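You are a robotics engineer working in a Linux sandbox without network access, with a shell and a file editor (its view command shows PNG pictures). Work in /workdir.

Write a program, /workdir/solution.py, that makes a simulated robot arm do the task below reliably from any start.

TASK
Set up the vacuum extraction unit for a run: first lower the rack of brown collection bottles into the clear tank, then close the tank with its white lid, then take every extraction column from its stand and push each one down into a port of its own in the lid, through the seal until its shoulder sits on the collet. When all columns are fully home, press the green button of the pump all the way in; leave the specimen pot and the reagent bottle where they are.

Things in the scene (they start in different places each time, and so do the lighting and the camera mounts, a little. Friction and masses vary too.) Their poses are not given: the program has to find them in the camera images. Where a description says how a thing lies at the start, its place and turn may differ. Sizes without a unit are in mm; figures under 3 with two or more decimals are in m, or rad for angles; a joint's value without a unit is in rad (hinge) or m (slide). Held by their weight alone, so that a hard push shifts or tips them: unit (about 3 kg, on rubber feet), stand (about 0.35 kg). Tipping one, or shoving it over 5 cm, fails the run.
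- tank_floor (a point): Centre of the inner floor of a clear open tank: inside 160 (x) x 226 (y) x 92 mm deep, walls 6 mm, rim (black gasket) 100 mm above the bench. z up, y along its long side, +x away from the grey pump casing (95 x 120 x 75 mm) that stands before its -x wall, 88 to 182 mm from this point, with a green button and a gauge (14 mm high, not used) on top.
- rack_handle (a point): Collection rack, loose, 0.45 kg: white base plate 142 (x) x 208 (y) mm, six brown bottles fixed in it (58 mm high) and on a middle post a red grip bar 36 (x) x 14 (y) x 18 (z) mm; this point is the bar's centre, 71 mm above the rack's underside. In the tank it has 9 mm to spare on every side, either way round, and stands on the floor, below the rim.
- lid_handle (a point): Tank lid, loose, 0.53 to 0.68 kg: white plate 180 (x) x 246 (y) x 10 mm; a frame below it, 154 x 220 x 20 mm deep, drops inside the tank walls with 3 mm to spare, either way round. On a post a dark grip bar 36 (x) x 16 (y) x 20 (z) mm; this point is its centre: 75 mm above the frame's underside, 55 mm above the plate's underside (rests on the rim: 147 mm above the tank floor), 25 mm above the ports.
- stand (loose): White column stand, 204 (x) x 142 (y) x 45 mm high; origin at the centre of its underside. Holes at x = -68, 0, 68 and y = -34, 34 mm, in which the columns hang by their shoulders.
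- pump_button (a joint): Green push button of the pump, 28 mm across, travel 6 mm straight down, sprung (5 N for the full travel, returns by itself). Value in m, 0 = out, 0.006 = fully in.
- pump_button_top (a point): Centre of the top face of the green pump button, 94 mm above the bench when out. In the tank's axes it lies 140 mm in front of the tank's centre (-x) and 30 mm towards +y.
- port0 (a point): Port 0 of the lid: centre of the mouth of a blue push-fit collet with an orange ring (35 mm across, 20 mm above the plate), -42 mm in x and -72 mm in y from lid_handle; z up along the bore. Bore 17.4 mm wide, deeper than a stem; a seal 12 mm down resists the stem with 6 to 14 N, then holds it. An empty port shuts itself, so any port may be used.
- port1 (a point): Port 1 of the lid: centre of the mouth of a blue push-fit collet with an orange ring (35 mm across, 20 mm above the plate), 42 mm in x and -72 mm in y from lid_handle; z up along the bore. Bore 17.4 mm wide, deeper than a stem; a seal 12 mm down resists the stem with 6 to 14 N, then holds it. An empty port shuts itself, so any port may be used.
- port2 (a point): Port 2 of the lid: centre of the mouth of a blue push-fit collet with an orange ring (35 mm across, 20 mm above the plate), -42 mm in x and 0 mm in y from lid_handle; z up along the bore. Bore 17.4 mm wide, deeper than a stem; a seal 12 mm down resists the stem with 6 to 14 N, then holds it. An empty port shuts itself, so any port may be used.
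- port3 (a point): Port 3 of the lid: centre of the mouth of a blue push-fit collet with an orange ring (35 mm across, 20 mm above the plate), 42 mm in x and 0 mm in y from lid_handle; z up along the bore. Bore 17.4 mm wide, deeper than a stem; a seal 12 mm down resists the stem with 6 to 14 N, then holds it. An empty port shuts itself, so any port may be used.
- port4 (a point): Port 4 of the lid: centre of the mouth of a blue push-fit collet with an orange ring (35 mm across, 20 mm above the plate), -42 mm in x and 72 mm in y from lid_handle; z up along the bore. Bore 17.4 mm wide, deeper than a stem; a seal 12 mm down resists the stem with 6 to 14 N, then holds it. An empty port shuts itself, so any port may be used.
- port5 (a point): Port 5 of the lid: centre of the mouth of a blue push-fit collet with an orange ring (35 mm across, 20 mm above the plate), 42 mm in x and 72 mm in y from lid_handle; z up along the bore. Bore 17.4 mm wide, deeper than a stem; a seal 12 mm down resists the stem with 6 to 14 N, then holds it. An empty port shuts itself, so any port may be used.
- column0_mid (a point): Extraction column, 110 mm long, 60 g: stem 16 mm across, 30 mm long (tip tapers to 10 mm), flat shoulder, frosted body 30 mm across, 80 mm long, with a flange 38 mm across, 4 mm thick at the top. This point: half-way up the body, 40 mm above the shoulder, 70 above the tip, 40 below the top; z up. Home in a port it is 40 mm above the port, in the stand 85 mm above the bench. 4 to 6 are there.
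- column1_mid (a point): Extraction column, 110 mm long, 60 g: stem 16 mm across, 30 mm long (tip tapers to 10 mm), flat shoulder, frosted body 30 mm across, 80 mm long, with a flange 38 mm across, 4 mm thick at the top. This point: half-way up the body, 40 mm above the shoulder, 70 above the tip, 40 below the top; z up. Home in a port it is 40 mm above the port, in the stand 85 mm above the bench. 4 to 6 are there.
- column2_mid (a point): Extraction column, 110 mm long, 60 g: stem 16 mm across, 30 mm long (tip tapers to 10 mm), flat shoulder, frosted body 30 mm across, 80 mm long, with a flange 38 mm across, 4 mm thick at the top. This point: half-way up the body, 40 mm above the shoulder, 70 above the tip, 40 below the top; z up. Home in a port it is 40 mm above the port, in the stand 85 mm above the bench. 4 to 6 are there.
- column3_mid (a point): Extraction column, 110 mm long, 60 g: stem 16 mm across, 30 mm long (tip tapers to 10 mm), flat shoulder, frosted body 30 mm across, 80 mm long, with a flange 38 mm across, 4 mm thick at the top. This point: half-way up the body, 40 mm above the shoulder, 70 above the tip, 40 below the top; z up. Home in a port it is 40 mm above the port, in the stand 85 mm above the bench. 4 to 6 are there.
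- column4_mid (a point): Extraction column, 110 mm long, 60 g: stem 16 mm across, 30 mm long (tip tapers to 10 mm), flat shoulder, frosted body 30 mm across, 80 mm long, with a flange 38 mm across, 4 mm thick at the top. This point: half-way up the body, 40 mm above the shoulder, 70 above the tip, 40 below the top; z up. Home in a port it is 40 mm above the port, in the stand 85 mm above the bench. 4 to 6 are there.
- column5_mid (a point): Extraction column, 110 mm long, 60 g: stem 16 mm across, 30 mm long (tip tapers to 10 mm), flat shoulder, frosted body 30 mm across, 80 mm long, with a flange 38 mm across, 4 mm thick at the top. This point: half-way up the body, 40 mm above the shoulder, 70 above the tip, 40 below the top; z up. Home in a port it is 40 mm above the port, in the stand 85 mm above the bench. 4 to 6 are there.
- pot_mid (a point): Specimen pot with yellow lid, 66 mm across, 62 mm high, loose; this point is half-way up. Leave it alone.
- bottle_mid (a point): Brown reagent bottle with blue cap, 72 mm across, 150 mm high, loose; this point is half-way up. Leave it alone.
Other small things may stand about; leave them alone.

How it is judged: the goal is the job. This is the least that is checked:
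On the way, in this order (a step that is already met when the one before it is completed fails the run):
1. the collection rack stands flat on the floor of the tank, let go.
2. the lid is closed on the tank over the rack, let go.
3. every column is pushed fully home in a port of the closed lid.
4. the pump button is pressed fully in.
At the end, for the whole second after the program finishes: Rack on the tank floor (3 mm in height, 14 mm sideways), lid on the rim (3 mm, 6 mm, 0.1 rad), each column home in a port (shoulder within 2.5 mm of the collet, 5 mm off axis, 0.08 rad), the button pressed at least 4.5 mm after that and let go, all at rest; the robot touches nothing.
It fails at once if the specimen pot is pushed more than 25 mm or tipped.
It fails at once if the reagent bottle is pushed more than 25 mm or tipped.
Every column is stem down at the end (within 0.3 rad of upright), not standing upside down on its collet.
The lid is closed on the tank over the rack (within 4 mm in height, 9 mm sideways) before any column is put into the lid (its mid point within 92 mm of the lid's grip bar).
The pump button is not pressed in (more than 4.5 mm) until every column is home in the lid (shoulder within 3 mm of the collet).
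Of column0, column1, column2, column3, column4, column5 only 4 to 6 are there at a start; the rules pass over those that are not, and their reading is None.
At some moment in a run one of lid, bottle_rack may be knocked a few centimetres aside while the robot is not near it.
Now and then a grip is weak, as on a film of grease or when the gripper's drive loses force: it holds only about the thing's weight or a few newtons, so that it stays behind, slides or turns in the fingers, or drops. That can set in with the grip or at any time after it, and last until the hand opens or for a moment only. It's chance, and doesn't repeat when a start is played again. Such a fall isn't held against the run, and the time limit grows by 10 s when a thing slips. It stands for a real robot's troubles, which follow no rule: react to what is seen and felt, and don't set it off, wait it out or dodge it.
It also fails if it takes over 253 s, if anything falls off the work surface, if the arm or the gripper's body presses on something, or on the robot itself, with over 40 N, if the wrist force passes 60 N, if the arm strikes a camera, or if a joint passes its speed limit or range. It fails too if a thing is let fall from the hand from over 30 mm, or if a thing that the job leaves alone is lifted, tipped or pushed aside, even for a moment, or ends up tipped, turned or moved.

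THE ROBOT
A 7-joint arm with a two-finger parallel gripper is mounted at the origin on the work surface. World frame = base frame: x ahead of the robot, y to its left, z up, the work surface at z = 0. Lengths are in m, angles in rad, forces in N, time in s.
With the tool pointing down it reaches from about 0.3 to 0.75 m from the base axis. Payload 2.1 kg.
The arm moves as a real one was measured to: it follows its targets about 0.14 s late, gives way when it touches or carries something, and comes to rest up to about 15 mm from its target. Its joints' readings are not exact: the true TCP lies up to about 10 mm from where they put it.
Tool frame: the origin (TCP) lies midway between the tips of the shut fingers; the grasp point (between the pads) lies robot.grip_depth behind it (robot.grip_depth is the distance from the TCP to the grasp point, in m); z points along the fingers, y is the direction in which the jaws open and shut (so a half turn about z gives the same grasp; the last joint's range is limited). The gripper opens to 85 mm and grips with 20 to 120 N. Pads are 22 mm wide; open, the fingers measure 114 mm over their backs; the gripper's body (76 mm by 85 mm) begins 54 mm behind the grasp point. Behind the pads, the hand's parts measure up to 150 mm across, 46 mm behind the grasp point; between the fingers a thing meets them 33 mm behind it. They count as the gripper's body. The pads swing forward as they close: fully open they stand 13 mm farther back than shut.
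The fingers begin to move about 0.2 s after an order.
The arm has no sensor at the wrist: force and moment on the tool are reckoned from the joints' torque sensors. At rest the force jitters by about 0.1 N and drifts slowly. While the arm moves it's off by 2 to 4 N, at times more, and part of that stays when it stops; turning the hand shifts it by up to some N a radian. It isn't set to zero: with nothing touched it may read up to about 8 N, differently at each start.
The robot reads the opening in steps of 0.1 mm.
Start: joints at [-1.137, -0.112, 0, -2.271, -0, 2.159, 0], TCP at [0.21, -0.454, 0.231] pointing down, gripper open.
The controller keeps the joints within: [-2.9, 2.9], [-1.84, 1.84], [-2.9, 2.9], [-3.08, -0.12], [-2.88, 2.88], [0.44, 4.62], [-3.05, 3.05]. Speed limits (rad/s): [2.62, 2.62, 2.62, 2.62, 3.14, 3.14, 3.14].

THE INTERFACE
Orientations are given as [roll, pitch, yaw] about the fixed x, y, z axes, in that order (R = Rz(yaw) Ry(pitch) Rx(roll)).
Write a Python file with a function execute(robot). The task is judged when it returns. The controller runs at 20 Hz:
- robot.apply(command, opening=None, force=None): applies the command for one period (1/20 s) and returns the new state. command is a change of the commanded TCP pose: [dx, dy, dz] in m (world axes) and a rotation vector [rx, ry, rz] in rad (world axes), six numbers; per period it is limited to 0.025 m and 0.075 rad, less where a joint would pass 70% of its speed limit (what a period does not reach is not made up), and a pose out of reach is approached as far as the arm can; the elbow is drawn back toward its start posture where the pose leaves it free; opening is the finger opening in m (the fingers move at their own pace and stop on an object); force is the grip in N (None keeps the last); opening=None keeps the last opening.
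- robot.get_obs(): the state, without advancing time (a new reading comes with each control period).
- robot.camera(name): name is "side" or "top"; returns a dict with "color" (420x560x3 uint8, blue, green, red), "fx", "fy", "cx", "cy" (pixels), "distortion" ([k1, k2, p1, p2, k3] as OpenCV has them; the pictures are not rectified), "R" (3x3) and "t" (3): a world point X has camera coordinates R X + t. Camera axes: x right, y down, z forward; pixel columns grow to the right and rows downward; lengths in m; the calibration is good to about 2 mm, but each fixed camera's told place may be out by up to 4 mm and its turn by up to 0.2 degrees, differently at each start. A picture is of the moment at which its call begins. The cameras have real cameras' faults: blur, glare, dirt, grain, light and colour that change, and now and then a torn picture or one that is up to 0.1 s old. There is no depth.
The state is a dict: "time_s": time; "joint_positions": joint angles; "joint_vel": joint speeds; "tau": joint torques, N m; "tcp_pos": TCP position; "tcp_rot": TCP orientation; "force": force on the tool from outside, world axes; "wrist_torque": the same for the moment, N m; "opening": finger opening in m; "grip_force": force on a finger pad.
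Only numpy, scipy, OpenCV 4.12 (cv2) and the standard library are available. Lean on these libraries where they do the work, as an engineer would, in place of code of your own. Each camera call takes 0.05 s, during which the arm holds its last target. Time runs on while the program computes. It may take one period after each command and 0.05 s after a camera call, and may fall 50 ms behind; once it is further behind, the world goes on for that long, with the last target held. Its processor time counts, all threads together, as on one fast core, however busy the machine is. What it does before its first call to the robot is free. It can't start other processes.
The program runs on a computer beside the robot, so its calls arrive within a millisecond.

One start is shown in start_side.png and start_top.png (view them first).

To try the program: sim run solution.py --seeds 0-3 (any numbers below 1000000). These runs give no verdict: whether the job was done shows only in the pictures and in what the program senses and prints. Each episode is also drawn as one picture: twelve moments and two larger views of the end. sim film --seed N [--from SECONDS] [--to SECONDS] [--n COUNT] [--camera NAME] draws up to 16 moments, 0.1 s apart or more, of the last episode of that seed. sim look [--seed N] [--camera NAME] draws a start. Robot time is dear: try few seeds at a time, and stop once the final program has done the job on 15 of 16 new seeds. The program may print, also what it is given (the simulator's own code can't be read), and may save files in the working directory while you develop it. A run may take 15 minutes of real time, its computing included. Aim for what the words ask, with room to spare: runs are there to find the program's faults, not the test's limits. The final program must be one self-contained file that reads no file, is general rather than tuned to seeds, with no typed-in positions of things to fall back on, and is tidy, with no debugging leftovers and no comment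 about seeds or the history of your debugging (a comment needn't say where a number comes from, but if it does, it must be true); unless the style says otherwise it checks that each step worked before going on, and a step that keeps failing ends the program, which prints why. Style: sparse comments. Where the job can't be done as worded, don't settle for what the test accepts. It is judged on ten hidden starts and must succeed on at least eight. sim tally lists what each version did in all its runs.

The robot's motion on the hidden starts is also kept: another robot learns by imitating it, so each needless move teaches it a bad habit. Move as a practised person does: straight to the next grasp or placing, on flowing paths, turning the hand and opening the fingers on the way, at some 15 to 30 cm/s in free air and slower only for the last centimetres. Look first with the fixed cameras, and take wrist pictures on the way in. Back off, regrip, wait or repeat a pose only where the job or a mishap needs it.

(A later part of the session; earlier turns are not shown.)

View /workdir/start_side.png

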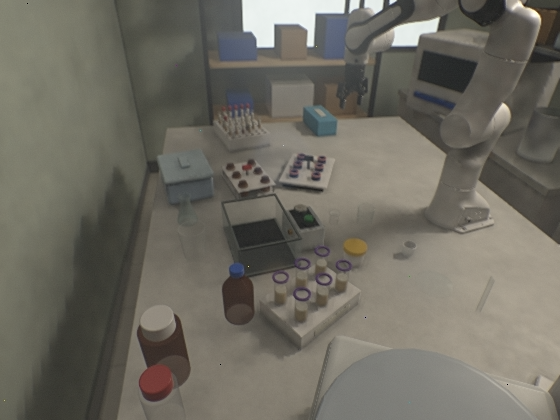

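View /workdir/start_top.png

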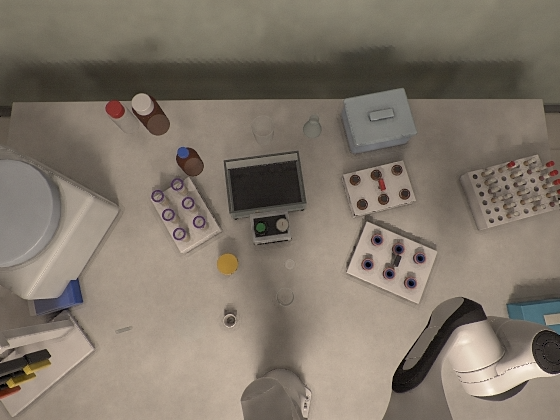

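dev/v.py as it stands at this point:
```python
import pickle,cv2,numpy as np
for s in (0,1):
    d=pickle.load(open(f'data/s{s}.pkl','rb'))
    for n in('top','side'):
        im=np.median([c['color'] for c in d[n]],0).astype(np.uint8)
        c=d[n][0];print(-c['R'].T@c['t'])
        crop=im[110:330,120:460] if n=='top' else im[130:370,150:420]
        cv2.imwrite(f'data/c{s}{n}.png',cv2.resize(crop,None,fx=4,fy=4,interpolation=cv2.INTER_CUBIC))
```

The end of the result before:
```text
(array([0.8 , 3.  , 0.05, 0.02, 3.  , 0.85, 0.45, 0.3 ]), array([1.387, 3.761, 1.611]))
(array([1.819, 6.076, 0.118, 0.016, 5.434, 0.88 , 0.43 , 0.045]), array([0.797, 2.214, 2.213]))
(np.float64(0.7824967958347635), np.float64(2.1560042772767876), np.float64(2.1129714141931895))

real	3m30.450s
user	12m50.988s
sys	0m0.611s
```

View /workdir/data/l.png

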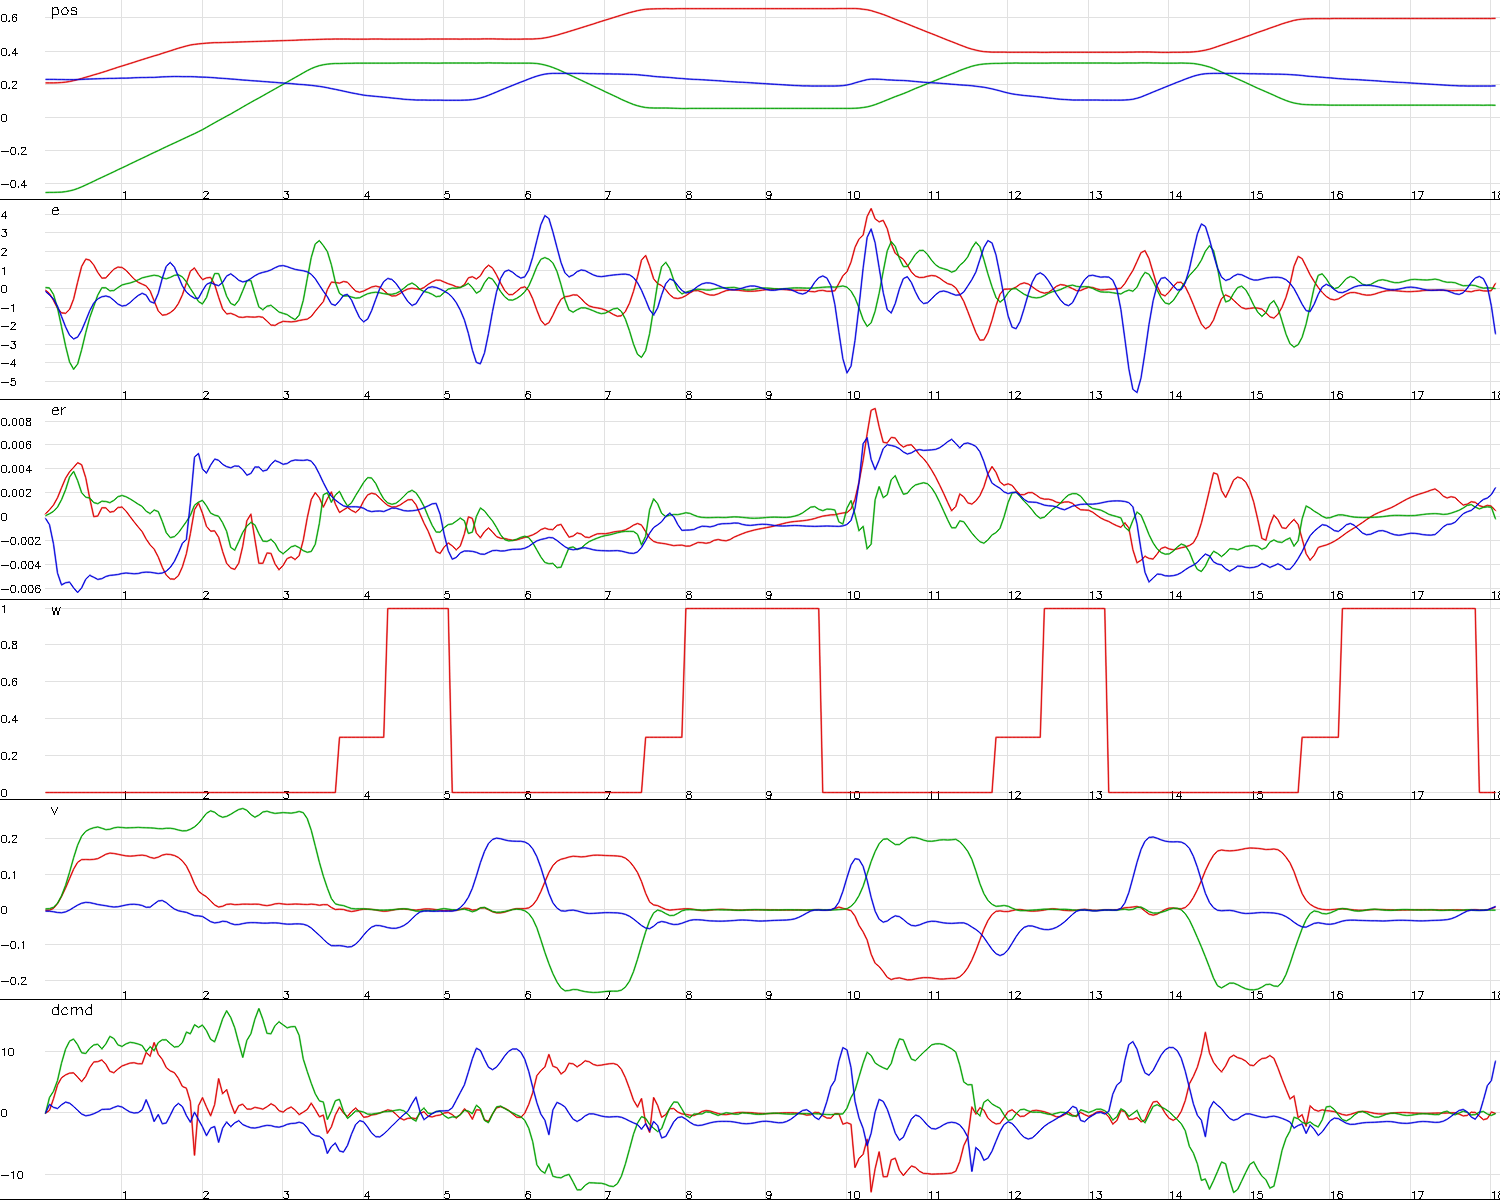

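```bash
cd /workdir; cat > solution.py <<'E'
"""Set up the vacuum extraction unit: rack into the tank, lid on, columns into the ports, pump button.

One Kalman filter estimates the cameras' mounting errors, the joints' offsets and the things' poses together,
from pictures of the things and of the wrist. The arm is steered in the frame this filter calibrates.
"""
import cv2
import numpy as np
from scipy import linalg, ndimage
from scipy.spatial.transform import Rotation

cv2.setNumThreads(1)

TICK = .05
UP = np.array([0, 0, 1.])

# Origins: rack and lid at the centre of the underside, tank on the bench, column at the centre of its flange.
GRID = np.array([[x, y, 0] for y in (-.072, 0, .072) for x in (-.042, .042)])
BOTTLES, PORTS = GRID + .058 * UP, GRID + .05 * UP
BUTTON = np.array([-.14, .03, .094])
RIM = np.array([[-.083, -.116, .099], [.083, -.116, .099], [.083, .116, .099], [-.083, .116, .099]])
RIM_TOP = .1
HANDLE = {'rack': .071, 'lid': .075}
SEAT = {'rack': .008, 'lid': .08}
WEIGHT = {'rack': 4.4, 'lid': 5.9, 'column': .6}
WIDTH = {'rack': .014, 'lid': .016, 'column': .038}
FLANGE_IN_STAND = .123
SHOULDER, TIP = -.078 * UP, -.108 * UP
FEATURES = {
    'rack': [('bottle', X) for X in BOTTLES],
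    'lid': [('port', X) for X in PORTS],
    'tank': [('button', BUTTON)],
    'column': [('flange', 0 * UP), ('filling', SHOULDER)],
}

# Sprites: colour mix, least match score, and stacked cylinders (bottom, top, radius in mm, BGR).
ZOOM = 3
MIXED = np.array([[.33, .33, .33], [0, -1.5, 1.5], [1.5, -1.5, 0]], np.float32)
PURPLE = np.array([[.6, -1., .4], [.06, .06, .06]], np.float32)
GREEN = np.array([[-.5, 1., -.5]], np.float32)
TAN = np.array([[-1., .8, .2]], np.float32)
SPRITES = {
    'port': (MIXED, .75, [(-20, -9, 16.5, (.42, .27, .25)), (-9, -3, 17.5, (.55, .55, .85)),
                          (-3, 0, 14, (.5, .3, .27)), (0, 0, 8.7, (.15, .1, .1))]),
    'bottle': (MIXED, .8, [(-17, -12, 17, (.2, .26, .38)), (-12, -8, 15, (.22, .28, .4)),
                           (-8, 0, 11, (.2, .24, .33)), (0, 0, 9, (.3, .3, .3))]),
    'flange': (PURPLE, .62, [(-2, 2, 19, (.6, .3, .45)), (2, 2, 13, (1, 1, 1))]),
    'filling': (TAN, .6, [(2, 28, 13, (.55, .72, .85)), (28, 31, 13, (1, 1, 1))]),
    'button': (GREEN, .85, [(-8, 0, 14, (.4, .7, .3))]),
}
CIRCLE = np.array([[np.cos(a), np.sin(a), 0] for a in np.linspace(0, 2 * np.pi, 24, endpoint=False)])
CORNER, STEP, SHAPE = np.array([.12, -.66]), .003, (250, 440)

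# Arm: modified DH rows (a, d, twist in quarter turns), and its springs and friction as fitted to logged motion.
DH = [(0, .333, 0), (0, 0, -1), (0, .316, 1), (.0825, 0, 1), (-.0825, .384, -1), (0, 0, 1), (.088, 0, 1)]
FLANGE, TOOL = .107, .2804
JOINT_SPRING = np.array([28., 14, 50, 35, 42, 17, 12])
FLANGE_SPRING = np.repeat([400., 21], 3)
FRICTION = np.array([.5, .86, .55, .8, 1.35, .39, .48])
SAG = 1.7
CAP_HEIGHT, CAP_RADIUS, CAP_SLANT = .078, .0336, .186
COLLAR_RADIUS = .037
SMOOTH = np.hanning(12)[1:-1] / np.hanning(12).sum()
LAG = .43
FAST, TURN = .27, 1.


class Failure(Exception):
    pass


def rot(v):
    return cv2.Rodrigues(np.asarray(v, float))[0]


def pose(p, R=np.eye(3)):
    T = np.eye(4)
    T[:3, :3], T[:3, 3] = R, p
    return T


def level(p, yaw):
    return pose(p, rot(yaw * UP))


def unpack(v):
    return pose(v[:3], rot(v[3:]))


def gap(A, B=np.eye(4)):
    return np.r_[A[:3, 3] - B[:3, 3], Rotation.from_matrix(A[:3, :3] @ B[:3, :3].T).as_rotvec()]


def moved(T, d):
    return pose(T[:3, 3] + d[:3], rot(d[3:]) @ T[:3, :3])


def at_height(T, z):
    return pose([*T[:2, 3], z], T[:3, :3])


def place(T, X):
    return X @ T[:3, :3].T + T[:3, 3]


def yaw_of(T):
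    return np.arctan2(T[1, 0], T[0, 0])


def unit(v):
    return v / np.linalg.norm(v, axis=-1, keepdims=True)


def vertex(y, i):
    return i + np.clip((y[i - 1] - y[i + 1]) / (2 * (y[i - 1] - 2 * y[i] + y[i + 1]) - 1e-12), -1, 1)


def frames(q):
    T, out = np.eye(4), []
    for (a, d, twist), c, s in zip(DH, np.cos(q), np.sin(q)):
        flat = 1 - abs(twist)
        T = T @ np.array([[c, -s, 0, a], [s * flat, c * flat, -twist, -twist * d],
                          [s * twist, c * twist, flat, flat * d], [0, 0, 0, 1]])
        out.append(T)
    return np.array(out)


def hand_of(F):
    """The TCP's pose, turned so that z is up when the tool points down."""
    return F[-1] @ pose(TOOL * UP, np.diag([1., -1, -1]))


def jacobian(F, length):
    p = F[-1, :3, 3] + length * F[-1, :3, 2]
    return np.vstack([np.cross(F[:, :3, 2], p - F[:, :3, 3]).T, F[:, :3, 2].T])


def kind_of(name):
    return name.rstrip('0123456789')


class View:
    def __init__(self, name, shots, obs):
        shot = shots[0]
        self.name, self.obs = name, obs
        self.R0, self.t0 = shot['R'], shot['t']
        self.K = np.array([[shot['fx'], 0, shot['cx']], [0, shot['fy'], shot['cy']], [0, 0, 1]])
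        self.dist = np.asarray(shot['distortion'], float)
        image = shot['color']
        if len(shots) == 3:
            a, b, c = (s['color'] for s in shots)
            image = np.maximum(np.minimum(a, b), np.minimum(np.maximum(a, b), c))
        white = np.median(image[140:340:8, 150:420:8], (0, 1)).clip(1)
        self.image = cv2.transform(image.astype(np.float32), np.diag(1 / white))
        self.correct(np.zeros(6))

    def mount(self, error):
        R = rot(error[3:]) @ self.R0
        return R, R @ (self.R0.T @ self.t0 - error[:3])

    def correct(self, error):
        self.R, self.t = self.mount(error)
        self.eye = -self.R.T @ self.t

    def project(self, X, error=None):
        R, t = (self.R, self.t) if error is None else self.mount(error)
        c = np.atleast_2d(X) @ R.T + t
        x, y = c[:, 0] / c[:, 2], c[:, 1] / c[:, 2]
        k1, k2, p1, p2, k3 = self.dist
        r = x * x + y * y
        f = 1 + r * (k1 + r * (k2 + r * k3))
        u = x * f + 2 * p1 * x * y + p2 * (r + 2 * x * x)
        v = y * f + 2 * p2 * x * y + p1 * (r + 2 * y * y)
        return np.stack([u * self.K[0, 0] + self.K[0, 2], v * self.K[1, 1] + self.K[1, 2]], 1)

    def on_plane(self, uv, z):
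        ray = np.append(cv2.undistortPoints(np.float64([[uv]]), self.K, self.dist).ravel(), 1) @ self.R
        return self.eye + ray * (z - self.eye[2]) / ray[2]

    def plan(self, image, z):
        """The image redrawn on the plane at height z; rows run along x, columns along y."""
        H = np.c_[self.R[:, 1] * STEP, self.R[:, 0] * STEP, self.R @ [*CORNER, z] + self.t]
        maps = cv2.initUndistortRectifyMap(self.K, self.dist, np.linalg.inv(H), np.eye(3), SHAPE[::-1], cv2.CV_32FC1)
        return cv2.remap(image, *maps, cv2.INTER_LINEAR)

    def sprite(self, kind, X, R):
        mix, _, layers = SPRITES[kind]
        uv = self.project(np.vstack([X, X + 1e-3 * R.T]))
        J = (uv[1:] - uv[0]) * ZOOM
        hulls = [np.vstack([CIRCLE * r + z0 * UP, CIRCLE * r + z1 * UP]) @ J for z0, z1, r, _ in layers]
        low = np.floor(np.vstack(hulls).min(0)) - 2 * ZOOM
        size = (np.ceil(np.vstack(hulls).max(0)) + 2 * ZOOM - low + 1).astype(int)
        art = np.full((size[1], size[0], 3), 200, np.uint8)
        for hull, layer in zip(hulls, layers):
            outline = cv2.convexHull(np.round((hull - low) * 16).astype(np.int32))
            cv2.fillConvexPoly(art, outline, [200 * c for c in layer[3]], cv2.LINE_AA, 4)
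        art = cv2.GaussianBlur(art.astype(np.float32) / 200, (0, 0), .7 * ZOOM)
        return cv2.transform(art, mix), uv[0], low

    def match(self, kind, X, reach, R=np.eye(3)):
        """Pixel and score of the best match within reach (pixels) of where X should appear."""
        art, uv, low = self.sprite(kind, X, R)
        n = int(np.ceil(reach * ZOOM)) + 1
        M = np.c_[np.eye(2) / ZOOM, uv + (low - n) / ZOOM]
        patch = cv2.warpAffine(self.image, M, (art.shape[1] + 2 * n, art.shape[0] + 2 * n),
                               flags=cv2.INTER_LINEAR | cv2.WARP_INVERSE_MAP, borderMode=cv2.BORDER_REPLICATE)
        score = cv2.matchTemplate(cv2.transform(patch, SPRITES[kind][0]), art, cv2.TM_CCOEFF_NORMED)
        _, best, _, (j, i) = cv2.minMaxLoc(score)
        if not (0 < i < 2 * n and 0 < j < 2 * n):
            return uv, 0.
        return uv + (np.array([vertex(score[i], j), vertex(score[:, j], i)]) - n) / ZOOM, best

    def scores(self, kind, X):
        """Match score at every pixel, for the sprite as it would look at X."""
        art, _, low = self.sprite(kind, X, np.eye(3))
        first = (-low % ZOOM).astype(int)
        art = np.ascontiguousarray(art[first[1]::ZOOM, first[0]::ZOOM])
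        score = cv2.matchTemplate(cv2.transform(self.image, SPRITES[kind][0]), art, cv2.TM_CCOEFF_NORMED)
        return cv2.warpAffine(score, np.c_[np.eye(2), -(low + first) / ZOOM], self.image.shape[1::-1])

    def profiles(self, uv, normal, steps):
        points = (uv[:, None] + normal[:, None] * steps[:, None]).astype(np.float32)
        return cv2.remap(self.image, points, None, cv2.INTER_LINEAR, borderMode=cv2.BORDER_REPLICATE).mean(2)

    def edges(self, uv, normal, reach):
        """Offsets along the normals of the strongest dark-to-light edges, and their contrast."""
        steps = np.arange(-reach - 1, reach + 1.01, .5)
        light = self.profiles(uv, normal, steps)
        rise = light[:, 2:] - light[:, :-2]
        contrast = rise / (light[:, 2:] + light[:, :-2] + .3)
        offsets = []
        for row, k in zip(rise, contrast[:, 1:-1].argmax(1) + 1):
            k += row[k:min(k + 3, len(row) - 1)].argmax()
            offsets.append(steps[1] + .5 * vertex(row, k))
        return np.array(offsets), contrast.max(1)


def peaks(response, size, floor):
    top = (response == cv2.dilate(response, np.ones((size, size), np.uint8))) & (response > floor)
    return np.argwhere(top)


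def find_grid(views, name, z, near):
    """Level pose of the rack or lid with its underside at height z, and how many features' worth of evidence."""
    (kind, X), rival = FEATURES[name][0], 'port' if name == 'rack' else 'bottle'
    z_marks = z + X[2]
    evidence = np.zeros(SHAPE, np.float32)
    for view in views:
        own, other = (cv2.dilate(view.scores(k, np.r_[near, z_marks]), np.ones((2, 2))) for k in (kind, rival))
        other = cv2.dilate(other, np.ones((3, 3)))
        evidence += view.plan(np.clip((own - .5) / .35, 0, 1) * np.where(own > other - .02, 1, .4).astype(np.float32), z_marks)
    evidence = np.pad(cv2.GaussianBlur(evidence, (0, 0), .7), 30)
    best = 0, None
    for yaw in np.arange(-np.pi / 2, np.pi / 2, .04):
        shifts = np.round((GRID @ rot(yaw * UP).T)[:, :2] / STEP).astype(int) + 30
        total = sum(evidence[i:i + SHAPE[0], j:j + SHAPE[1]] for i, j in shifts)
        _, score, _, (j, i) = cv2.minMaxLoc(total)
        if score > best[0]:
            best = score, np.r_[CORNER + STEP * np.array([i, j]), z, 0, 0, yaw]
    return best


def find_flanges(view, z):
    purple = view.plan(cv2.transform(view.image, PURPLE[:1]), z)
    ring = np.exp(-((np.hypot(*np.mgrid[-9:10, -9:10]) * STEP - .0165) / .0035) ** 2).astype(np.float32)
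    score = cv2.matchTemplate(purple, ring, cv2.TM_CCOEFF_NORMED)
    hits = [view.match('flange', np.append(p, z), 2) for p in (peaks(score, 11, .45) + 9) * STEP + CORNER]
    return [view.on_plane(uv, z) for uv, s in sorted(hits, key=lambda h: -h[1]) if s > .58]


def find_tank(view):
    plan = view.plan(view.image, BUTTON[2])
    green = cv2.GaussianBlur(plan[..., 1] - np.maximum(plan[..., 0], plan[..., 2]), (0, 0), 2.5)
    dark = cv2.morphologyEx(np.log(view.image.mean(2) + .08), cv2.MORPH_BLACKHAT, np.ones((5, 5), np.uint8))
    dark = cv2.GaussianBlur(dark, (0, 0), 1)
    rim = np.vstack([np.linspace(a, b, 20) for a, b in zip(RIM, np.roll(RIM, 1, 0))]) - BUTTON
    yaws = np.arange(-np.pi / 2, np.pi / 2, .01)
    rims = np.vstack([rim @ rot(a * UP).T for a in yaws])
    best = .1, None
    for p in peaks(green, 15, max(.5 * green.max(), .02))[:8] * STEP + CORNER:
        uv, score = view.match('button', np.append(p, BUTTON[2]), 3)
        if score > .7:
            button = view.on_plane(uv, BUTTON[2])
            fit = ndimage.map_coordinates(dark, view.project(rims + button).T[::-1], order=1).reshape(len(yaws), -1).mean(1)
            if fit.max() > best[0]:
                yaw = yaws[fit.argmax()]
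                best = fit.max(), np.r_[button - rot(yaw * UP) @ BUTTON, yaw * UP]
    return best[1]


class Scene:
    """Extended Kalman filter. A held thing's pose is kept in the hand's frame, the others in the world's."""

    def __init__(self):
        self.x, self.P, self.part = np.zeros(0), np.zeros((0, 0)), {}
        self.held = None
        for camera in ('top', 'side'):
            self.set(camera, np.zeros(6), np.repeat([.003, .0025], 3))
        self.set('joints', np.zeros(7), np.full(7, .0045))
        self.set('marks', np.zeros(4), [.002, .001, .002, .002])

    def __getitem__(self, name):
        return self.x[self.part[name]]

    def set(self, name, value, sigma):
        if name not in self.part:
            self.part[name] = np.arange(len(value)) + len(self.x)
            self.x, self.P = np.pad(self.x, (0, len(value))), np.pad(self.P, (0, len(value)))
        i = self.part[name]
        self.x[i], self.P[i], self.P[:, i] = value, 0, 0
        self.loosen(name, sigma)

    def loosen(self, name, sigma):
        self.P[self.part[name], self.part[name]] += np.square(sigma)

    def frames(self, obs):
        return frames(obs['joint_positions'] + self['joints'])

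    def hand(self, obs):
        return hand_of(self.frames(obs))

    def pose(self, name, obs=None):
        T = unpack(self[name])
        return self.hand(obs) @ T if name == self.held else T

    def parts(self, name):
        return [name, 'joints'] if name == self.held else [name]

    def linearise(self, model, names):
        value = model()
        H = np.zeros((len(value), len(self.x)))
        for i in np.concatenate([self.part[n] for n in names]):
            self.x[i] += 1e-5
            H[:, i] = (model() - value) / 1e-5
            self.x[i] -= 1e-5
        return value, H

    def update(self, miss, names, sigma):
        """Drive miss() toward zero; outliers are weighted down. Returns the remaining misses in sigmas."""
        r, H = self.linearise(miss, names)
        sigma = np.broadcast_to(sigma, r.shape)
        HP = H @ self.P
        S = HP @ H.T
        variance = sigma ** 2 * (1 + (r ** 2 / (np.diag(S) + sigma ** 2) / 6) ** 2)
        for _ in range(4):
            gain = linalg.solve(S + np.diag(variance), HP, assume_a='pos').T
            left = (r - H @ gain @ r) / sigma
            variance = sigma ** 2 * (1 + (left / 2.2) ** 4)
        self.x -= gain @ r
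        self.P -= gain @ HP
        self.P = (self.P + self.P.T) / 2
        return left

    def rewrite(self, name, model, sigma):
        value, H = self.linearise(model, [name, 'joints'])
        A = np.eye(len(self.x))
        A[self.part[name]] = H
        self.x[self.part[name]], self.P = value, A @ self.P @ A.T
        self.loosen(name, sigma)

    def attach(self, name, obs):
        # The jaws centre the thing and square it; along the pads it stays where it was.
        grip = HANDLE.get(name, 0) * UP

        def in_hand():
            T = np.linalg.inv(self.hand(obs)) @ unpack(self[name])
            tilt = gap(T)[3:] * [0, 1, 0]
            return np.r_[place(T, grip) * [1, 0, 1] - rot(tilt) @ grip, tilt]
        self.rewrite(name, in_hand, [.0004, .0003, .0007, .003, .006, .003])
        self.held = name

    def detach(self, obs):
        name = self.held
        self.rewrite(name, lambda: gap(self.pose(name, obs)), [.0004, .0004, .0004, .003, .003, .003])
        self.held = None

    def pixel_noise(self, view, base):
        speed = np.linalg.norm(jacobian(frames(view.obs['joint_positions']), TOOL)[:3] @ view.obs['joint_vel'])
        return base + 6 * speed

    def see(self, view, name, reach=2.5):
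        """Update from the thing's sprites; returns how many of them agree."""
        view.correct(self[view.name])
        T = self.pose(name, view.obs)
        points, seen = [], []
        for kind, X in FEATURES[kind_of(name)]:
            if (kind == 'filling') != (name == self.held and kind_of(name) == 'column'):
                continue
            uv, score = view.match(kind, place(T, X), reach, T[:3, :3])
            if score > SPRITES[kind][1]:
                points.append(X)
                seen.append(uv)
        if len(points) < (3 if name in HANDLE else 1):
            return 0
        sigma = self.pixel_noise(view, .3) if name == self.held else .3
        if kind == 'filling' and name == self.held:
            sigma = sigma * np.array([1, 3])
        left = self.update(lambda: (view.project(place(self.pose(name, view.obs), np.array(points)), self[view.name]) - seen).ravel(),
                           self.parts(name) + [view.name], sigma)
        return int((abs(left.reshape(-1, 2)).max(1) < 3).sum())

    def see_rim(self, view):
        view.correct(self[view.name])
        steps = np.arange(-4, 4.01, .5)
        points, normals, seen = [], [], []
        for a, b in zip(RIM, np.roll(RIM, 1, 0)):
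            for stretch in np.linspace(a, b, 46)[3:-3].reshape(4, 10, 3):
                uv = view.project(place(self.pose('tank'), stretch))
                normal = unit((uv[-1] - uv[0])[::-1] * [1, -1])
                light = view.profiles(uv, np.tile(normal, (len(uv), 1)), steps).mean(0)
                k = 4 + light[4:-4].argmin()
                sides = light[[k - 4, k + 4]] - light[k]
                if sides.min() > max(.06, .4 * sides.max()):
                    points.append(stretch.mean(0))
                    normals.append(normal)
                    seen.append(uv.mean(0) + normal * (steps[0] + .5 * vertex(light, k)))
        if points:
            self.update(lambda: ((view.project(place(self.pose('tank'), np.array(points)), self[view.name]) - seen) * normals).sum(1),
                        ['tank', view.name], .35)

    def see_wrist(self, view):
        view.correct(self[view.name])
        (self.see_cap if view.name == 'top' else self.see_collar)(view)

    def see_cap(self, view):
        """The dark, slightly slanted disc on top of the wrist."""
        def cap():
            F = self.frames(view.obs)
            axes = F[5, :3, :3][:, [0, 2, 1]] * [1, -1, 1]
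            return pose(F[6, :3, 3] + axes @ (CAP_HEIGHT * UP + self['marks'][:3]), axes @ rot([0, CAP_SLANT, 0]))
        centre = view.project(cap()[:3, 3])[0]
        uv = view.project(place(cap(), CAP_RADIUS * CIRCLE))
        normal = unit(uv - centre)
        A = np.c_[normal, np.ones(len(uv))]
        shift = np.zeros(2)
        for reach in (10, 3):
            offset, contrast = view.edges(uv + shift, normal, reach)
            weight = contrast.clip(0, .1) * 10
            for scale in (4, 2, 1, .6, .6):
                fit = np.linalg.lstsq(A * weight[:, None], offset * weight, rcond=None)[0]
                miss = A @ fit - offset
                weight = contrast.clip(0, .1) * 10 / (1 + (miss / scale) ** 2)
            shift += fit[:2]
        if ((abs(miss) < .7) & (contrast > .05)).sum() >= 17 and abs(fit[2]) < 1.2:
            self.update(lambda: view.project(cap()[:3, 3], self[view.name])[0] - centre - shift,
                        ['joints', 'marks', view.name], self.pixel_noise(view, .25) * 1.7)

    def see_collar(self, view):
        """The gripper's black collar: its two sides and its upper edge against the white wrist."""
        T = self.frames(view.obs)[-1]
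        side = unit(np.cross(UP, (view.eye - T[:3, 3]) @ T[:3, :3]))
        front = np.cross(side, UP)
        depths = np.linspace(.122, .152, 7)[:, None] * UP
        arc = np.array([.044 * (np.cos(a) * front + np.sin(a) * side) for a in np.linspace(-.6, .6, 7)]) + FLANGE * UP

        def measure(X, outward):
            uv = view.project(place(T, X))
            normal = unit(view.project(place(T, X + 1e-3 * outward)) - uv)
            offset, contrast = view.edges(uv, normal, 4)
            middle = np.median(offset)
            good = (abs(offset - middle) < .6) & (contrast > .08)
            return (offset[good].mean() if good.sum() >= 4 else np.nan), normal.mean(0)
        right, across = measure(depths + COLLAR_RADIUS * side, side)
        left, _ = measure(depths - COLLAR_RADIUS * side, -side)
        top, upward = measure(arc, -UP)
        if not abs(right + left) < 1:
            return
        keep = np.isfinite([right, top])
        points, normals = np.array([depths.mean(0), arc[3]]), np.array([across, upward])
        seen = view.project(place(T, points)) + normals * [[(right - left) / 2], [top]]

        def miss():
            X = place(self.frames(view.obs)[-1], points + [0 * UP, self['marks'][3] * UP])
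            return ((view.project(X, self[view.name]) - seen) * normals).sum(1)[keep]
        self.update(miss, ['joints', 'marks', view.name], (self.pixel_noise(view, .25) * np.array([1, 1.6]))[keep])


class Arm:
    """A lead pose runs along straight legs; the arm follows its moving average, which rounds the corners."""

    def __init__(self, robot, scene):
        self.robot, self.scene = robot, scene
        self.obs = robot.get_obs()
        self.command = hand_of(frames(self.obs['joint_positions']))
        self.opening = self.grip = None
        self.load = 0.
        self.trim, self.firm = np.zeros(6), np.ones(6)
        self.lifts = [self.obs['force'][2]] * 8
        self.halt()

    @property
    def here(self):
        return self.scene.hand(self.obs)

    @property
    def time(self):
        return self.obs['time_s']

    @property
    def speed(self):
        return np.linalg.norm(gap(self.aim, self.due)[:3]) * LAG / (2 * (1 - LAG) * TICK)

    @property
    def lift(self):
        """Upward force on the tool, lightly smoothed."""
        return np.mean(self.lifts[-2:])

    def halt(self):
        self.lead = self.aim = self.half = self.due = self.here
        self.trail = [self.lead] * len(SMOOTH)
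        self.error = np.zeros(6)

    def toward(self, goal, speed):
        d = gap(goal, self.lead)
        ticks = max(np.linalg.norm(d[:3]) / speed, np.linalg.norm(d[3:]) / TURN) / TICK
        self.lead = moved(self.lead, d / max(ticks, 1))
        return ticks <= 1

    def advance(self):
        self.trail = self.trail[1:] + [self.lead]
        mean = np.tensordot(SMOOTH, self.trail, 1)
        U, _, Vt = np.linalg.svd(mean[:3, :3])
        self.aim = pose(mean[:3, 3], U @ Vt)
        self.half = moved(self.half, LAG * gap(self.aim, self.half))
        self.due = moved(self.due, LAG * gap(self.half, self.due))

    def picture(self, camera):
        obs = self.robot.get_obs()
        view = View(camera, [self.robot.camera(camera)], obs)
        self.advance()
        self.obs = self.robot.get_obs()
        return view

    def tick(self):
        """One period of PID tracking, with the joints' friction and the load fed forward through the springs."""
        q, here = self.obs['joint_positions'], self.here
        error = gap(self.due, here)
        self.advance()
        F = frames(q)
        J, Jf = jacobian(F, TOOL), jacobian(F, FLANGE)
        inverse = np.linalg.pinv(J)
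        pace = gap(self.aim, self.half) * LAG / (1 - LAG) / TICK
        elbow = -.8 * q[2] * (np.eye(7) - inverse @ J)[2]
        rate = inverse @ (pace + 4.5 * error * self.firm) + elbow
        torque = .85 * FRICTION * np.tanh(rate / .018) + J[2] * (SAG + self.load)
        spring = Jf.T * FLANGE_SPRING @ Jf + np.diag(JOINT_SPRING)
        self.trim += 4.5 * TICK * error * self.firm / (1 + (np.linalg.norm(pace[:3]) / .08) ** 2)
        self.trim = self.trim.clip(-np.array([.015, .015, .045, .06, .06, .06]), [.015, .015, .02, .06, .06, .06])
        offset = J @ np.linalg.solve(spring, torque) + 1.3 * error + .08 * (error - self.error) / TICK + self.trim
        self.error = error
        step = gap(moved(hand_of(F), gap(self.aim, here) + offset), self.command)
        step /= max(1, np.linalg.norm(step[:3]) / .024, np.linalg.norm(step[3:]) / .072, abs(inverse @ step).max() / .08)
        self.command = moved(self.command, step)
        self.obs = self.robot.apply(step, self.opening, self.grip)
        self.lifts = self.lifts[1:] + [self.obs['force'][2]]


class Job:
    def __init__(self, robot):
        self.robot = robot
        self.scene = Scene()
        self.arm = Arm(robot, self.scene)
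        self.watch = []
        self.seen = {}
        self.last_look, self.camera = 0., 'top'
        self.columns, self.seated = [], {}

    def say(self, text):
        print(f'{self.arm.time:6.1f} s  {text}')

    def still_views(self):
        shots = [[self.robot.camera(c) for c in ('top', 'side')] for _ in range(3)]
        self.arm.obs = self.robot.get_obs()
        views = [View(c, s, self.arm.obs) for c, s in zip(('top', 'side'), zip(*shots))]
        for view in views:
            view.correct(self.scene[view.name])
        return views

    def survey(self):
        scene = self.scene
        top, side = self.still_views()
        tank = find_tank(top)
        flanges = find_flanges(top, FLANGE_IN_STAND)
        if tank is None or not 4 <= len(flanges) <= 6:
            raise Failure(f'cannot make out the tank and 4 to 6 columns (saw {len(flanges)})')
        scene.set('tank', tank, [.01, .01, .0003, .001, .001, .05])
        for name in HANDLE:
            score, found = find_grid([top], name, 0, CORNER + STEP * np.array(SHAPE) / 2)
            scene.set(name, found, [.01, .01, .0003, .002, .002, .05])
        for i, p in enumerate(flanges):
            self.columns.append(f'column{i}')
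            scene.set(f'column{i}', np.r_[p, 0, 0, 0], [.01, .01, .0004, .006, .006, .001])
        for view, reach in ((top, 3), (side, 5), (side, 2.5)):
            for name in ['tank', *self.columns, *HANDLE]:
                scene.see(view, name, reach)
            if reach < 5:
                scene.see_rim(view)
        scene.see_wrist(side)
        self.arm.obs = self.robot.get_obs()
        self.arm.halt()

    def look(self, camera):
        view = self.arm.picture(camera)
        self.scene.see_wrist(view)
        for name in self.watch:
            if self.scene.see(view, name):
                self.seen[name] = self.arm.time
        self.last_look, self.camera = self.arm.time, camera

    def step(self, look=True):
        arm = self.arm
        if look and arm.speed < .085 and arm.time - self.last_look > .12:
            self.look('side' if self.camera == 'top' else 'top')
        else:
            arm.tick()

    def go(self, goal, speed=FAST, look=True, stop=None):
        """Run the lead pose to goal(); False if stop() cut that short."""
        while True:
            there = self.arm.toward(goal(), speed)
            self.step(look)
            if stop and stop():
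                return False
            if there:
                return True

    def stay(self, goal, until, limit, look=True):
        end = self.arm.time + limit
        while not until():
            if self.arm.time > end:
                return False
            self.arm.toward(goal(), .05)
            self.step(look)
        return True

    def rise(self, z, speed=.22):
        goal = at_height(self.arm.lead, max(z, self.arm.lead[2, 3]))
        self.go(lambda: goal, speed, look=False)

    def lined_up(self, goal, tolerance):
        d = gap(goal, self.arm.here)
        return np.linalg.norm(d[:2]) < tolerance and np.linalg.norm(d[3:]) < .012

    def grasp(self, name, goal, hover, opening, force):
        arm, width = self.arm, WIDTH[kind_of(name)]
        arm.opening, arm.grip = opening, force

        def above(dz):
            return lambda: moved(goal(), np.r_[dz * UP, 0, 0, 0])
        self.go(above(hover), look=False)
        self.go(above(.04), .13)
        self.go(above(.02), .07)
        self.stay(above(.02), lambda: self.lined_up(goal(), .004), 1.5)
        self.go(goal, .07)
        self.stay(goal, lambda: np.linalg.norm(gap(goal(), arm.here)[:3]) < .005, 1.5)
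        self.watch = [n for n in self.watch if n != name]
        arm.opening = 0.
        final = goal()
        self.stay(lambda: final, lambda: arm.obs['grip_force'] > .5 * force, 1.2)
        arm.tick()
        self.say(f"grip {name} {arm.obs['opening']:.4f} {arm.obs['grip_force']:.1f} {gap(final, arm.here).round(4)}")
        if abs(arm.obs['opening'] - width) > .005:
            raise Failure('grip')
        self.scene.attach(name, arm.obs)
        arm.load = WEIGHT[kind_of(name)]
        self.watch.append(name)

    def release(self, opening):
        arm = self.arm
        self.watch = [n for n in self.watch if n != self.scene.held]
        self.scene.detach(arm.obs)
        arm.opening, arm.load = opening, 0.
        goal = arm.lead
        self.stay(lambda: goal, lambda: arm.obs['opening'] > opening - .008, 1.2)
        arm.firm[:] = 1

    def carrying(self, target):
        """Hand pose that puts the held thing at target."""
        return target @ np.linalg.inv(unpack(self.scene[self.scene.held]))

    def put_in_tank(self, name):
        scene, arm = self.scene, self.arm
        tank_yaw = scene['tank'][5]
        yaws = scene[name][5] + np.pi * np.arange(-1, 2)
        scene.x[scene.part[name][5]] = min(yaws, key=lambda y: abs(y - yaw_of(arm.lead)) + 1.2 * abs(y - tank_yaw))
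        self.watch.append(name)
        self.grasp(name, lambda: scene.pose(name) @ pose((HANDLE[name] - self.robot.grip_depth + .002) * UP), .085, .055, 90)
        self.watch = [name]

        def over(z):
            return lambda: self.carrying(at_height(scene.pose('tank'), z))
        self.rise(over(.14)()[2, 3])
        self.go(over(.14), look=False)
        self.go(over(.107), .045)
        ok = self.stay(over(.107), lambda: self.lined_up(over(0)(), .003 if name == 'rack' else .001), 2.)
        self.say(f'aligned {ok} {gap(over(.107)(), arm.here).round(4)} inhand {scene[name].round(4)}')
        free, trim = np.mean(arm.lifts), arm.trim.copy()

        def touched():
            return arm.lift - free > WEIGHT[name] + 2
        if name == 'rack':
            self.go(over(.09), .05, False, touched) and self.go(over(SEAT[name] + .015), .13, False, touched)
        touched() or self.go(over(SEAT[name] - .008), .04, False, touched)
        self.stay(lambda: arm.lead, touched, 1.5, False)
        z = scene.pose(name, arm.obs)[2, 3]
        self.say(f'down {z - SEAT[name]:.4f} {arm.lift - free:.1f} {gap(over(SEAT[name])(), arm.here).round(4)}')
        arm.halt()
        arm.trim = trim
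        if z - SEAT[name] > .006:
            raise Failure('not seated')
        self.release(.05)
        scene.update(lambda: scene[name][2:5] - [SEAT[name], 0, 0], [name], [.0005, .003, .003])
        self.rise(.14 if name == 'rack' else .19)
        self.watch = [name]

    def plug(self, name, port):
        scene, arm = self.scene, self.arm
        yaw = scene['lid'][5]
        self.grasp(name, lambda: level(scene[name][:3] - (self.robot.grip_depth - .002) * UP, yaw), .075, .06, 38)
        self.watch = [name]

        def over(dz):
            def goal():
                T = level(place(scene.pose('lid'), PORTS[port]) + dz * UP, yaw)
                return self.carrying(T @ pose(-TIP))
            return goal
        self.rise(over(.042)()[2, 3])
        self.go(over(.042), look=False)
        self.go(over(.005), .05)
        ok = self.stay(over(.005), lambda: self.lined_up(over(0)(), .001), 2.)
        self.say(f'aligned {ok} {gap(over(.005)(), arm.here).round(4)} inhand {scene[name].round(4)}')
        free, trim = np.mean(arm.lifts), arm.trim.copy()

        def depth():
            return over(0)()[2, 3] - arm.here[2, 3]

        def stuck():
            return arm.lift - free > (6 if depth() < .005 else 21)
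        self.go(over(-.008), .035, False, stuck)
        arm.firm = np.array([0, 0, 1, .3, .3, 1])
        stuck() or self.go(over(-.038), .05, False, stuck)
        self.stay(lambda: arm.lead, stuck, 2., False)
        self.say(f'depth {depth():.4f} {arm.lift - free:.1f} {gap(over(-.03)(), arm.here).round(4)} {arm.obs["opening"]:.4f}')
        deep = depth()
        arm.halt()
        arm.trim[2] = trim[2]
        if deep < .025:
            raise Failure('not home')
        scene.update(lambda: place(scene.pose(name, arm.obs), SHOULDER) - place(scene.pose('lid'), PORTS[port]),
                     [name, 'joints', 'lid'], .0007)
        self.release(.058)
        self.seated[name] = port
        self.rise(.245)
        self.watch = [name]

    def press_button(self):
        scene, arm = self.scene, self.arm

        def over(dz):
            return lambda: scene.pose('tank') @ pose(BUTTON + dz * UP)
        self.go(over(.15), look=False)
        arm.opening = 0.
        self.go(over(.025), .2)
        self.go(over(.008), .06)
        free, trim = np.mean(arm.lifts), arm.trim.copy()

        def pressed():
            return arm.lift - free > 12
        self.go(over(-.014), .03, False, pressed)
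        self.stay(lambda: arm.lead, pressed, 1.5, False)
        self.say(f'button {gap(arm.here, over(0)()).round(4)} {arm.lift - free:.1f}')
        arm.halt()
        arm.trim = trim
        self.rise(BUTTON[2] + .06, .15)
        self.stay(lambda: arm.lead, lambda: arm.speed < .005, 1., False)

    def run(self):
        self.survey()
        self.put_in_tank('rack')
        self.put_in_tank('lid')
        scene = self.scene
        stand = np.mean([scene[c][:3] for c in self.columns], 0)
        ports = place(scene.pose('lid'), PORTS)
        order = sorted(range(6), key=lambda i: (i // 2, -np.linalg.norm(ports[i] - stand)))[6 - len(self.columns):]
        for name, port in zip(sorted(self.columns, key=lambda c: scene[c][1]), order):
            self.plug(name, port)
        self.press_button()


def execute(robot):
    job = Job(robot)
    try:
        job.run()
        job.say('done')
    except Failure as reason:
        job.say(f'stopped: {reason}')
E
cat > dev/wrap.py <<'E'


import pickle as _pk, time as _tm, traceback as _tb
np.set_printoptions(precision=4,suppress=True,linewidth=200)
_REC={'ticks':[],'pics':[],'upd':[]}
class _R:
    def __init__(s,r): s.r=r;s.grip_depth=r.grip_depth
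    def get_obs(s): return s.r.get_obs()
    def apply(s,c,opening=None,force=None):
        o=s.r.apply(c,opening,force);a=s.job.arm
        _REC['ticks'].append((o,np.array(c),a.due,a.here,a.trim.copy(),s.job.scene.held));return o
    def camera(s,n):
        o=s.r.get_obs();c=s.r.camera(n);sc=s.job.scene
        _REC['pics'].append((n,o,c,sc.x.copy(),dict(sc.part),sc.held));return c
_upd=Scene.update
def _u(self,miss,names,sigma):
    r=miss();l=_upd(self,miss,names,sigma);_REC['upd'].append((len(_REC['pics']),list(names),r,l));return l
Scene.update=_u
_init=Job.__init__
def _i(self,r): r.job=self;_init(self,r)
Job.__init__=_i
_exe=execute
def execute(robot):
    r=_R(robot)
    try: _exe(r)
    except Exception: print(_tb.format_exc()[-700:])
    finally:
        sc=r.job.scene;print('joints',sc['joints'],'marks',sc['marks']);_REC['x']=sc.x;_REC['part']=sc.part
        key='%.5f'%_REC['pics'][0][2]['t'][0]
        _pk.dump(_REC,open('data/run_%s.pkl'%key,'wb'));print('key',key)
E
cat > dev/go.sh <<'E'
cd /workdir; cat solution.py dev/wrap.py > dev/cur.py; sim run dev/cur.py --seeds $1
E
cat > dev/t9.py <<'E'
import pickle,time,sys
sys.path.insert(0,'.')
from solution import *
import solution
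np.set_printoptions(precision=4,suppress=True,linewidth=200)
class R:
    def __init__(s,d): s.d=d;s.i={'top':0,'side':0}
    def get_obs(s): return s.d['obs']
    def camera(s,n): s.i[n]+=1;return s.d[n][(s.i[n]-1)%6]
u=Scene.update;L=[]
def uu(self,m,names,sig):
    l=u(self,m,names,sig);L.append((names,m()));return l
Scene.update=uu
acc={}
for s in range(16):
    L.clear();j=Job(R(pickle.load(open(f'data/s{s}.pkl','rb'))));t=time.time();j.survey();sc=j.scene
    print(s,round(time.time()-t,2),len(j.columns),'tank',sc['tank'][[0,1,5]],'rack',sc['rack'][[0,1,5]],'lid',sc['lid'][[0,1,5]],'side',sc['side'],[len(r) for n,r in L if n[0] in('rack','lid','tank','joints')])
    for n,r in L:
        if n[0]!='tank' or len(r)==2: acc.setdefault((kind_of(n[0]),n[-1]),[]).append(r.reshape(-1,2) if len(r)%2==0 else np.zeros((0,2)))
        else: acc.setdefault(('rim',n[-1]),[]).append(np.c_[r,r])
for k,v in acc.items(): v=np.vstack(v);print(k,len(v),np.median(v,0),v.std(0))
E
python3 dev/t9.py
```

```text
0 0.62 6 tank [ 0.6663 -0.0285  0.0959] rack [ 0.6296 -0.3162 -1.2178] lid [ 0.3986 -0.2682  0.0105] side [ 0.0002  0.0008  0.0011 -0.0004  0.0014 -0.0048] [2, 12, 12, 8, 2, 8, 6, 2, 8, 6, 8, 1]
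1 0.55 5 tank [ 0.6503 -0.0444 -0.0487] rack [ 0.3839 -0.3392  1.1784] lid [ 0.6149 -0.318   0.0143] side [-0.0021  0.0023  0.0004  0.0005  0.0004 -0.0015] [2, 10, 10, 7, 2, 10, 2, 10, 7, 2]
2 0.53 5 tank [0.6248 0.0196 0.0322] rack [ 0.3832 -0.2913  0.7177] lid [ 0.6351 -0.3303 -0.0685] side [-0.0015 -0.0001  0.0019 -0.0019 -0.002  -0.0018] [2, 10, 12, 6, 2, 10, 2, 10, 8, 2]
3 0.5 4 tank [ 0.6589  0.0879 -0.1203] rack [ 0.6475 -0.316  -0.1564] lid [ 0.4233 -0.2362  0.3334] side [-0.0013 -0.0016  0.0016  0.0033  0.0015 -0.0026] [2, 12, 12, 8, 2, 10, 8, 2, 10, 8, 11, 2]
4 0.46 4 tank [0.6058 0.0329 0.0328] rack [ 0.6042 -0.2446 -1.5045] lid [ 0.3789 -0.2594  0.113 ] side [-0.0015 -0.0003 -0.0002 -0.002  -0.0027 -0.002 ] [2, 12, 12, 8, 2, 10, 6, 2, 10, 6, 8, 2]
5 0.53 6 tank [ 0.6072  0.1113 -0.1294] rack [ 0.5658 -0.3536 -1.3768] lid [ 0.4871 -0.1615 -1.5584] side [-0.0009  0.0003  0.0009 -0.0002 -0.0006 -0.0042] [2, 12, 12, 8, 2, 10, 6, 2, 10, 6, 11, 1]
6 0.54 6 tank [ 0.6602 -0.0369  0.1585] rack [ 0.327  -0.3855 -0.9276] lid [ 0.5853 -0.3834  0.1308] side [-0.0017 -0.0026  0.0012  0.0012  0.0008  0.0002] [2, 10, 12, 8, 2, 10, 2, 10, 12]
7 0.5 5 tank [ 0.5567  0.0057 -0.0542] rack [ 0.3825 -0.3636 -0.7958] lid [ 0.6283 -0.346   0.0917] side [-0.0019 -0.0004  0.0001  0.0001 -0.0002 -0.0024] [2, 10, 12, 8, 2, 10, 2, 10, 12]
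8 0.58 4 tank [0.6231 0.0951 0.1217] rack [ 0.5826 -0.4028 -0.8742] lid [ 0.4929 -0.2227 -1.0934] side [-0.0001  0.0014  0.0009  0.0023  0.0005 -0.0036] [2, 10, 12, 8, 2, 8, 6, 2, 8, 6, 12, 2]
9 0.6 6 tank [0.6077 0.1056 0.0719] rack [ 0.3916 -0.2853 -0.2683] lid [ 0.6174 -0.344  -0.2061] side [-0.0004  0.0003  0.0026 -0.0023 -0.0007 -0.0061] [2, 12, 12, 8, 2, 12, 2, 12, 11, 2]
10 0.55 5 tank [ 0.6056 -0.0222  0.0189] rack [ 0.6323 -0.3218  0.3624] lid [ 0.4386 -0.3662  0.2494] side [ 0.0003 -0.0026  0.0014 -0.0001 -0.0003 -0.0036] [2, 10, 12, 5, 2, 6, 8, 2, 6, 8, 8]
11 0.58 6 tank [ 0.6441 -0.0288 -0.0963] rack [ 0.6256 -0.3001 -0.1618] lid [ 0.3696 -0.3363 -0.8777] side [-0.0046  0.0016  0.0007  0.0005 -0.0004 -0.0033] [2, 12, 8, 5, 2, 12, 8, 2, 12, 8, 10, 2]
12 0.55 6 tank [ 0.5705  0.0575 -0.0345] rack [ 0.4237 -0.2354 -0.4135] lid [ 0.6385 -0.3568  0.1176] side [-0.001  -0.0007 -0.0012  0.0006 -0.0006 -0.0052] [2, 12, 10, 8, 2, 10, 2, 10, 9]
13 0.49 5 tank [ 0.6502 -0.0948 -0.1217] rack [ 0.5718 -0.4411 -0.6114] lid [ 0.3682 -0.3054 -0.6006] side [ 0.0003  0.0015 -0.0002  0.0007  0.0006 -0.0026] [2, 10, 12, 6, 2, 8, 2, 8, 12, 2]
14 0.49 4 tank [0.6669 0.0791 0.05  ] rack [ 0.5052 -0.1646  1.2274] lid [ 0.5269 -0.419  -0.0861] side [-0.0021  0.0021  0.0018  0.0014 -0.0004 -0.0007] [2, 12, 12, 9, 2, 10, 2, 10, 12]
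15 0.57 5 tank [ 0.627  -0.0271  0.0265] rack [ 0.617  -0.3566 -0.3966] lid [ 0.3725 -0.33    0.9945] side [-0.0007 -0.0004  0.0019  0.001   0.0027 -0.003 ] [2, 10, 12, 9, 2, 10, 8, 2, 10, 8, 11]
('tank', 'top') 16 [0. 0.] [0.     0.0001]
('column', 'top') 82 [-0. -0.] [0. 0.]
('rack', 'top') 88 [ 0.0092 -0.0109] [0.087 0.077]
('lid', 'top') 92 [ 0.0079 -0.0044] [0.0717 0.1109]
('rim', 'top') 119 [0.0615 0.0615] [0.1012 0.1012]
('tank', 'side') 32 [0.0059 0.2125] [0.0605 0.2925]
('column', 'side') 162 [ 0.0025 -0.056 ] [0.0503 0.0758]
('rack', 'side') 154 [ 0.0005 -0.1155] [0.1175 0.1499]
('lid', 'side') 56 [0.0066 0.0677] [0.1407 0.1786]
('rim', 'side') 162 [0.1145 0.1145] [0.621 0.621]
('joints', 'side') 8 [-0.0532 -0.0422] [0.0457 0.0539]
```

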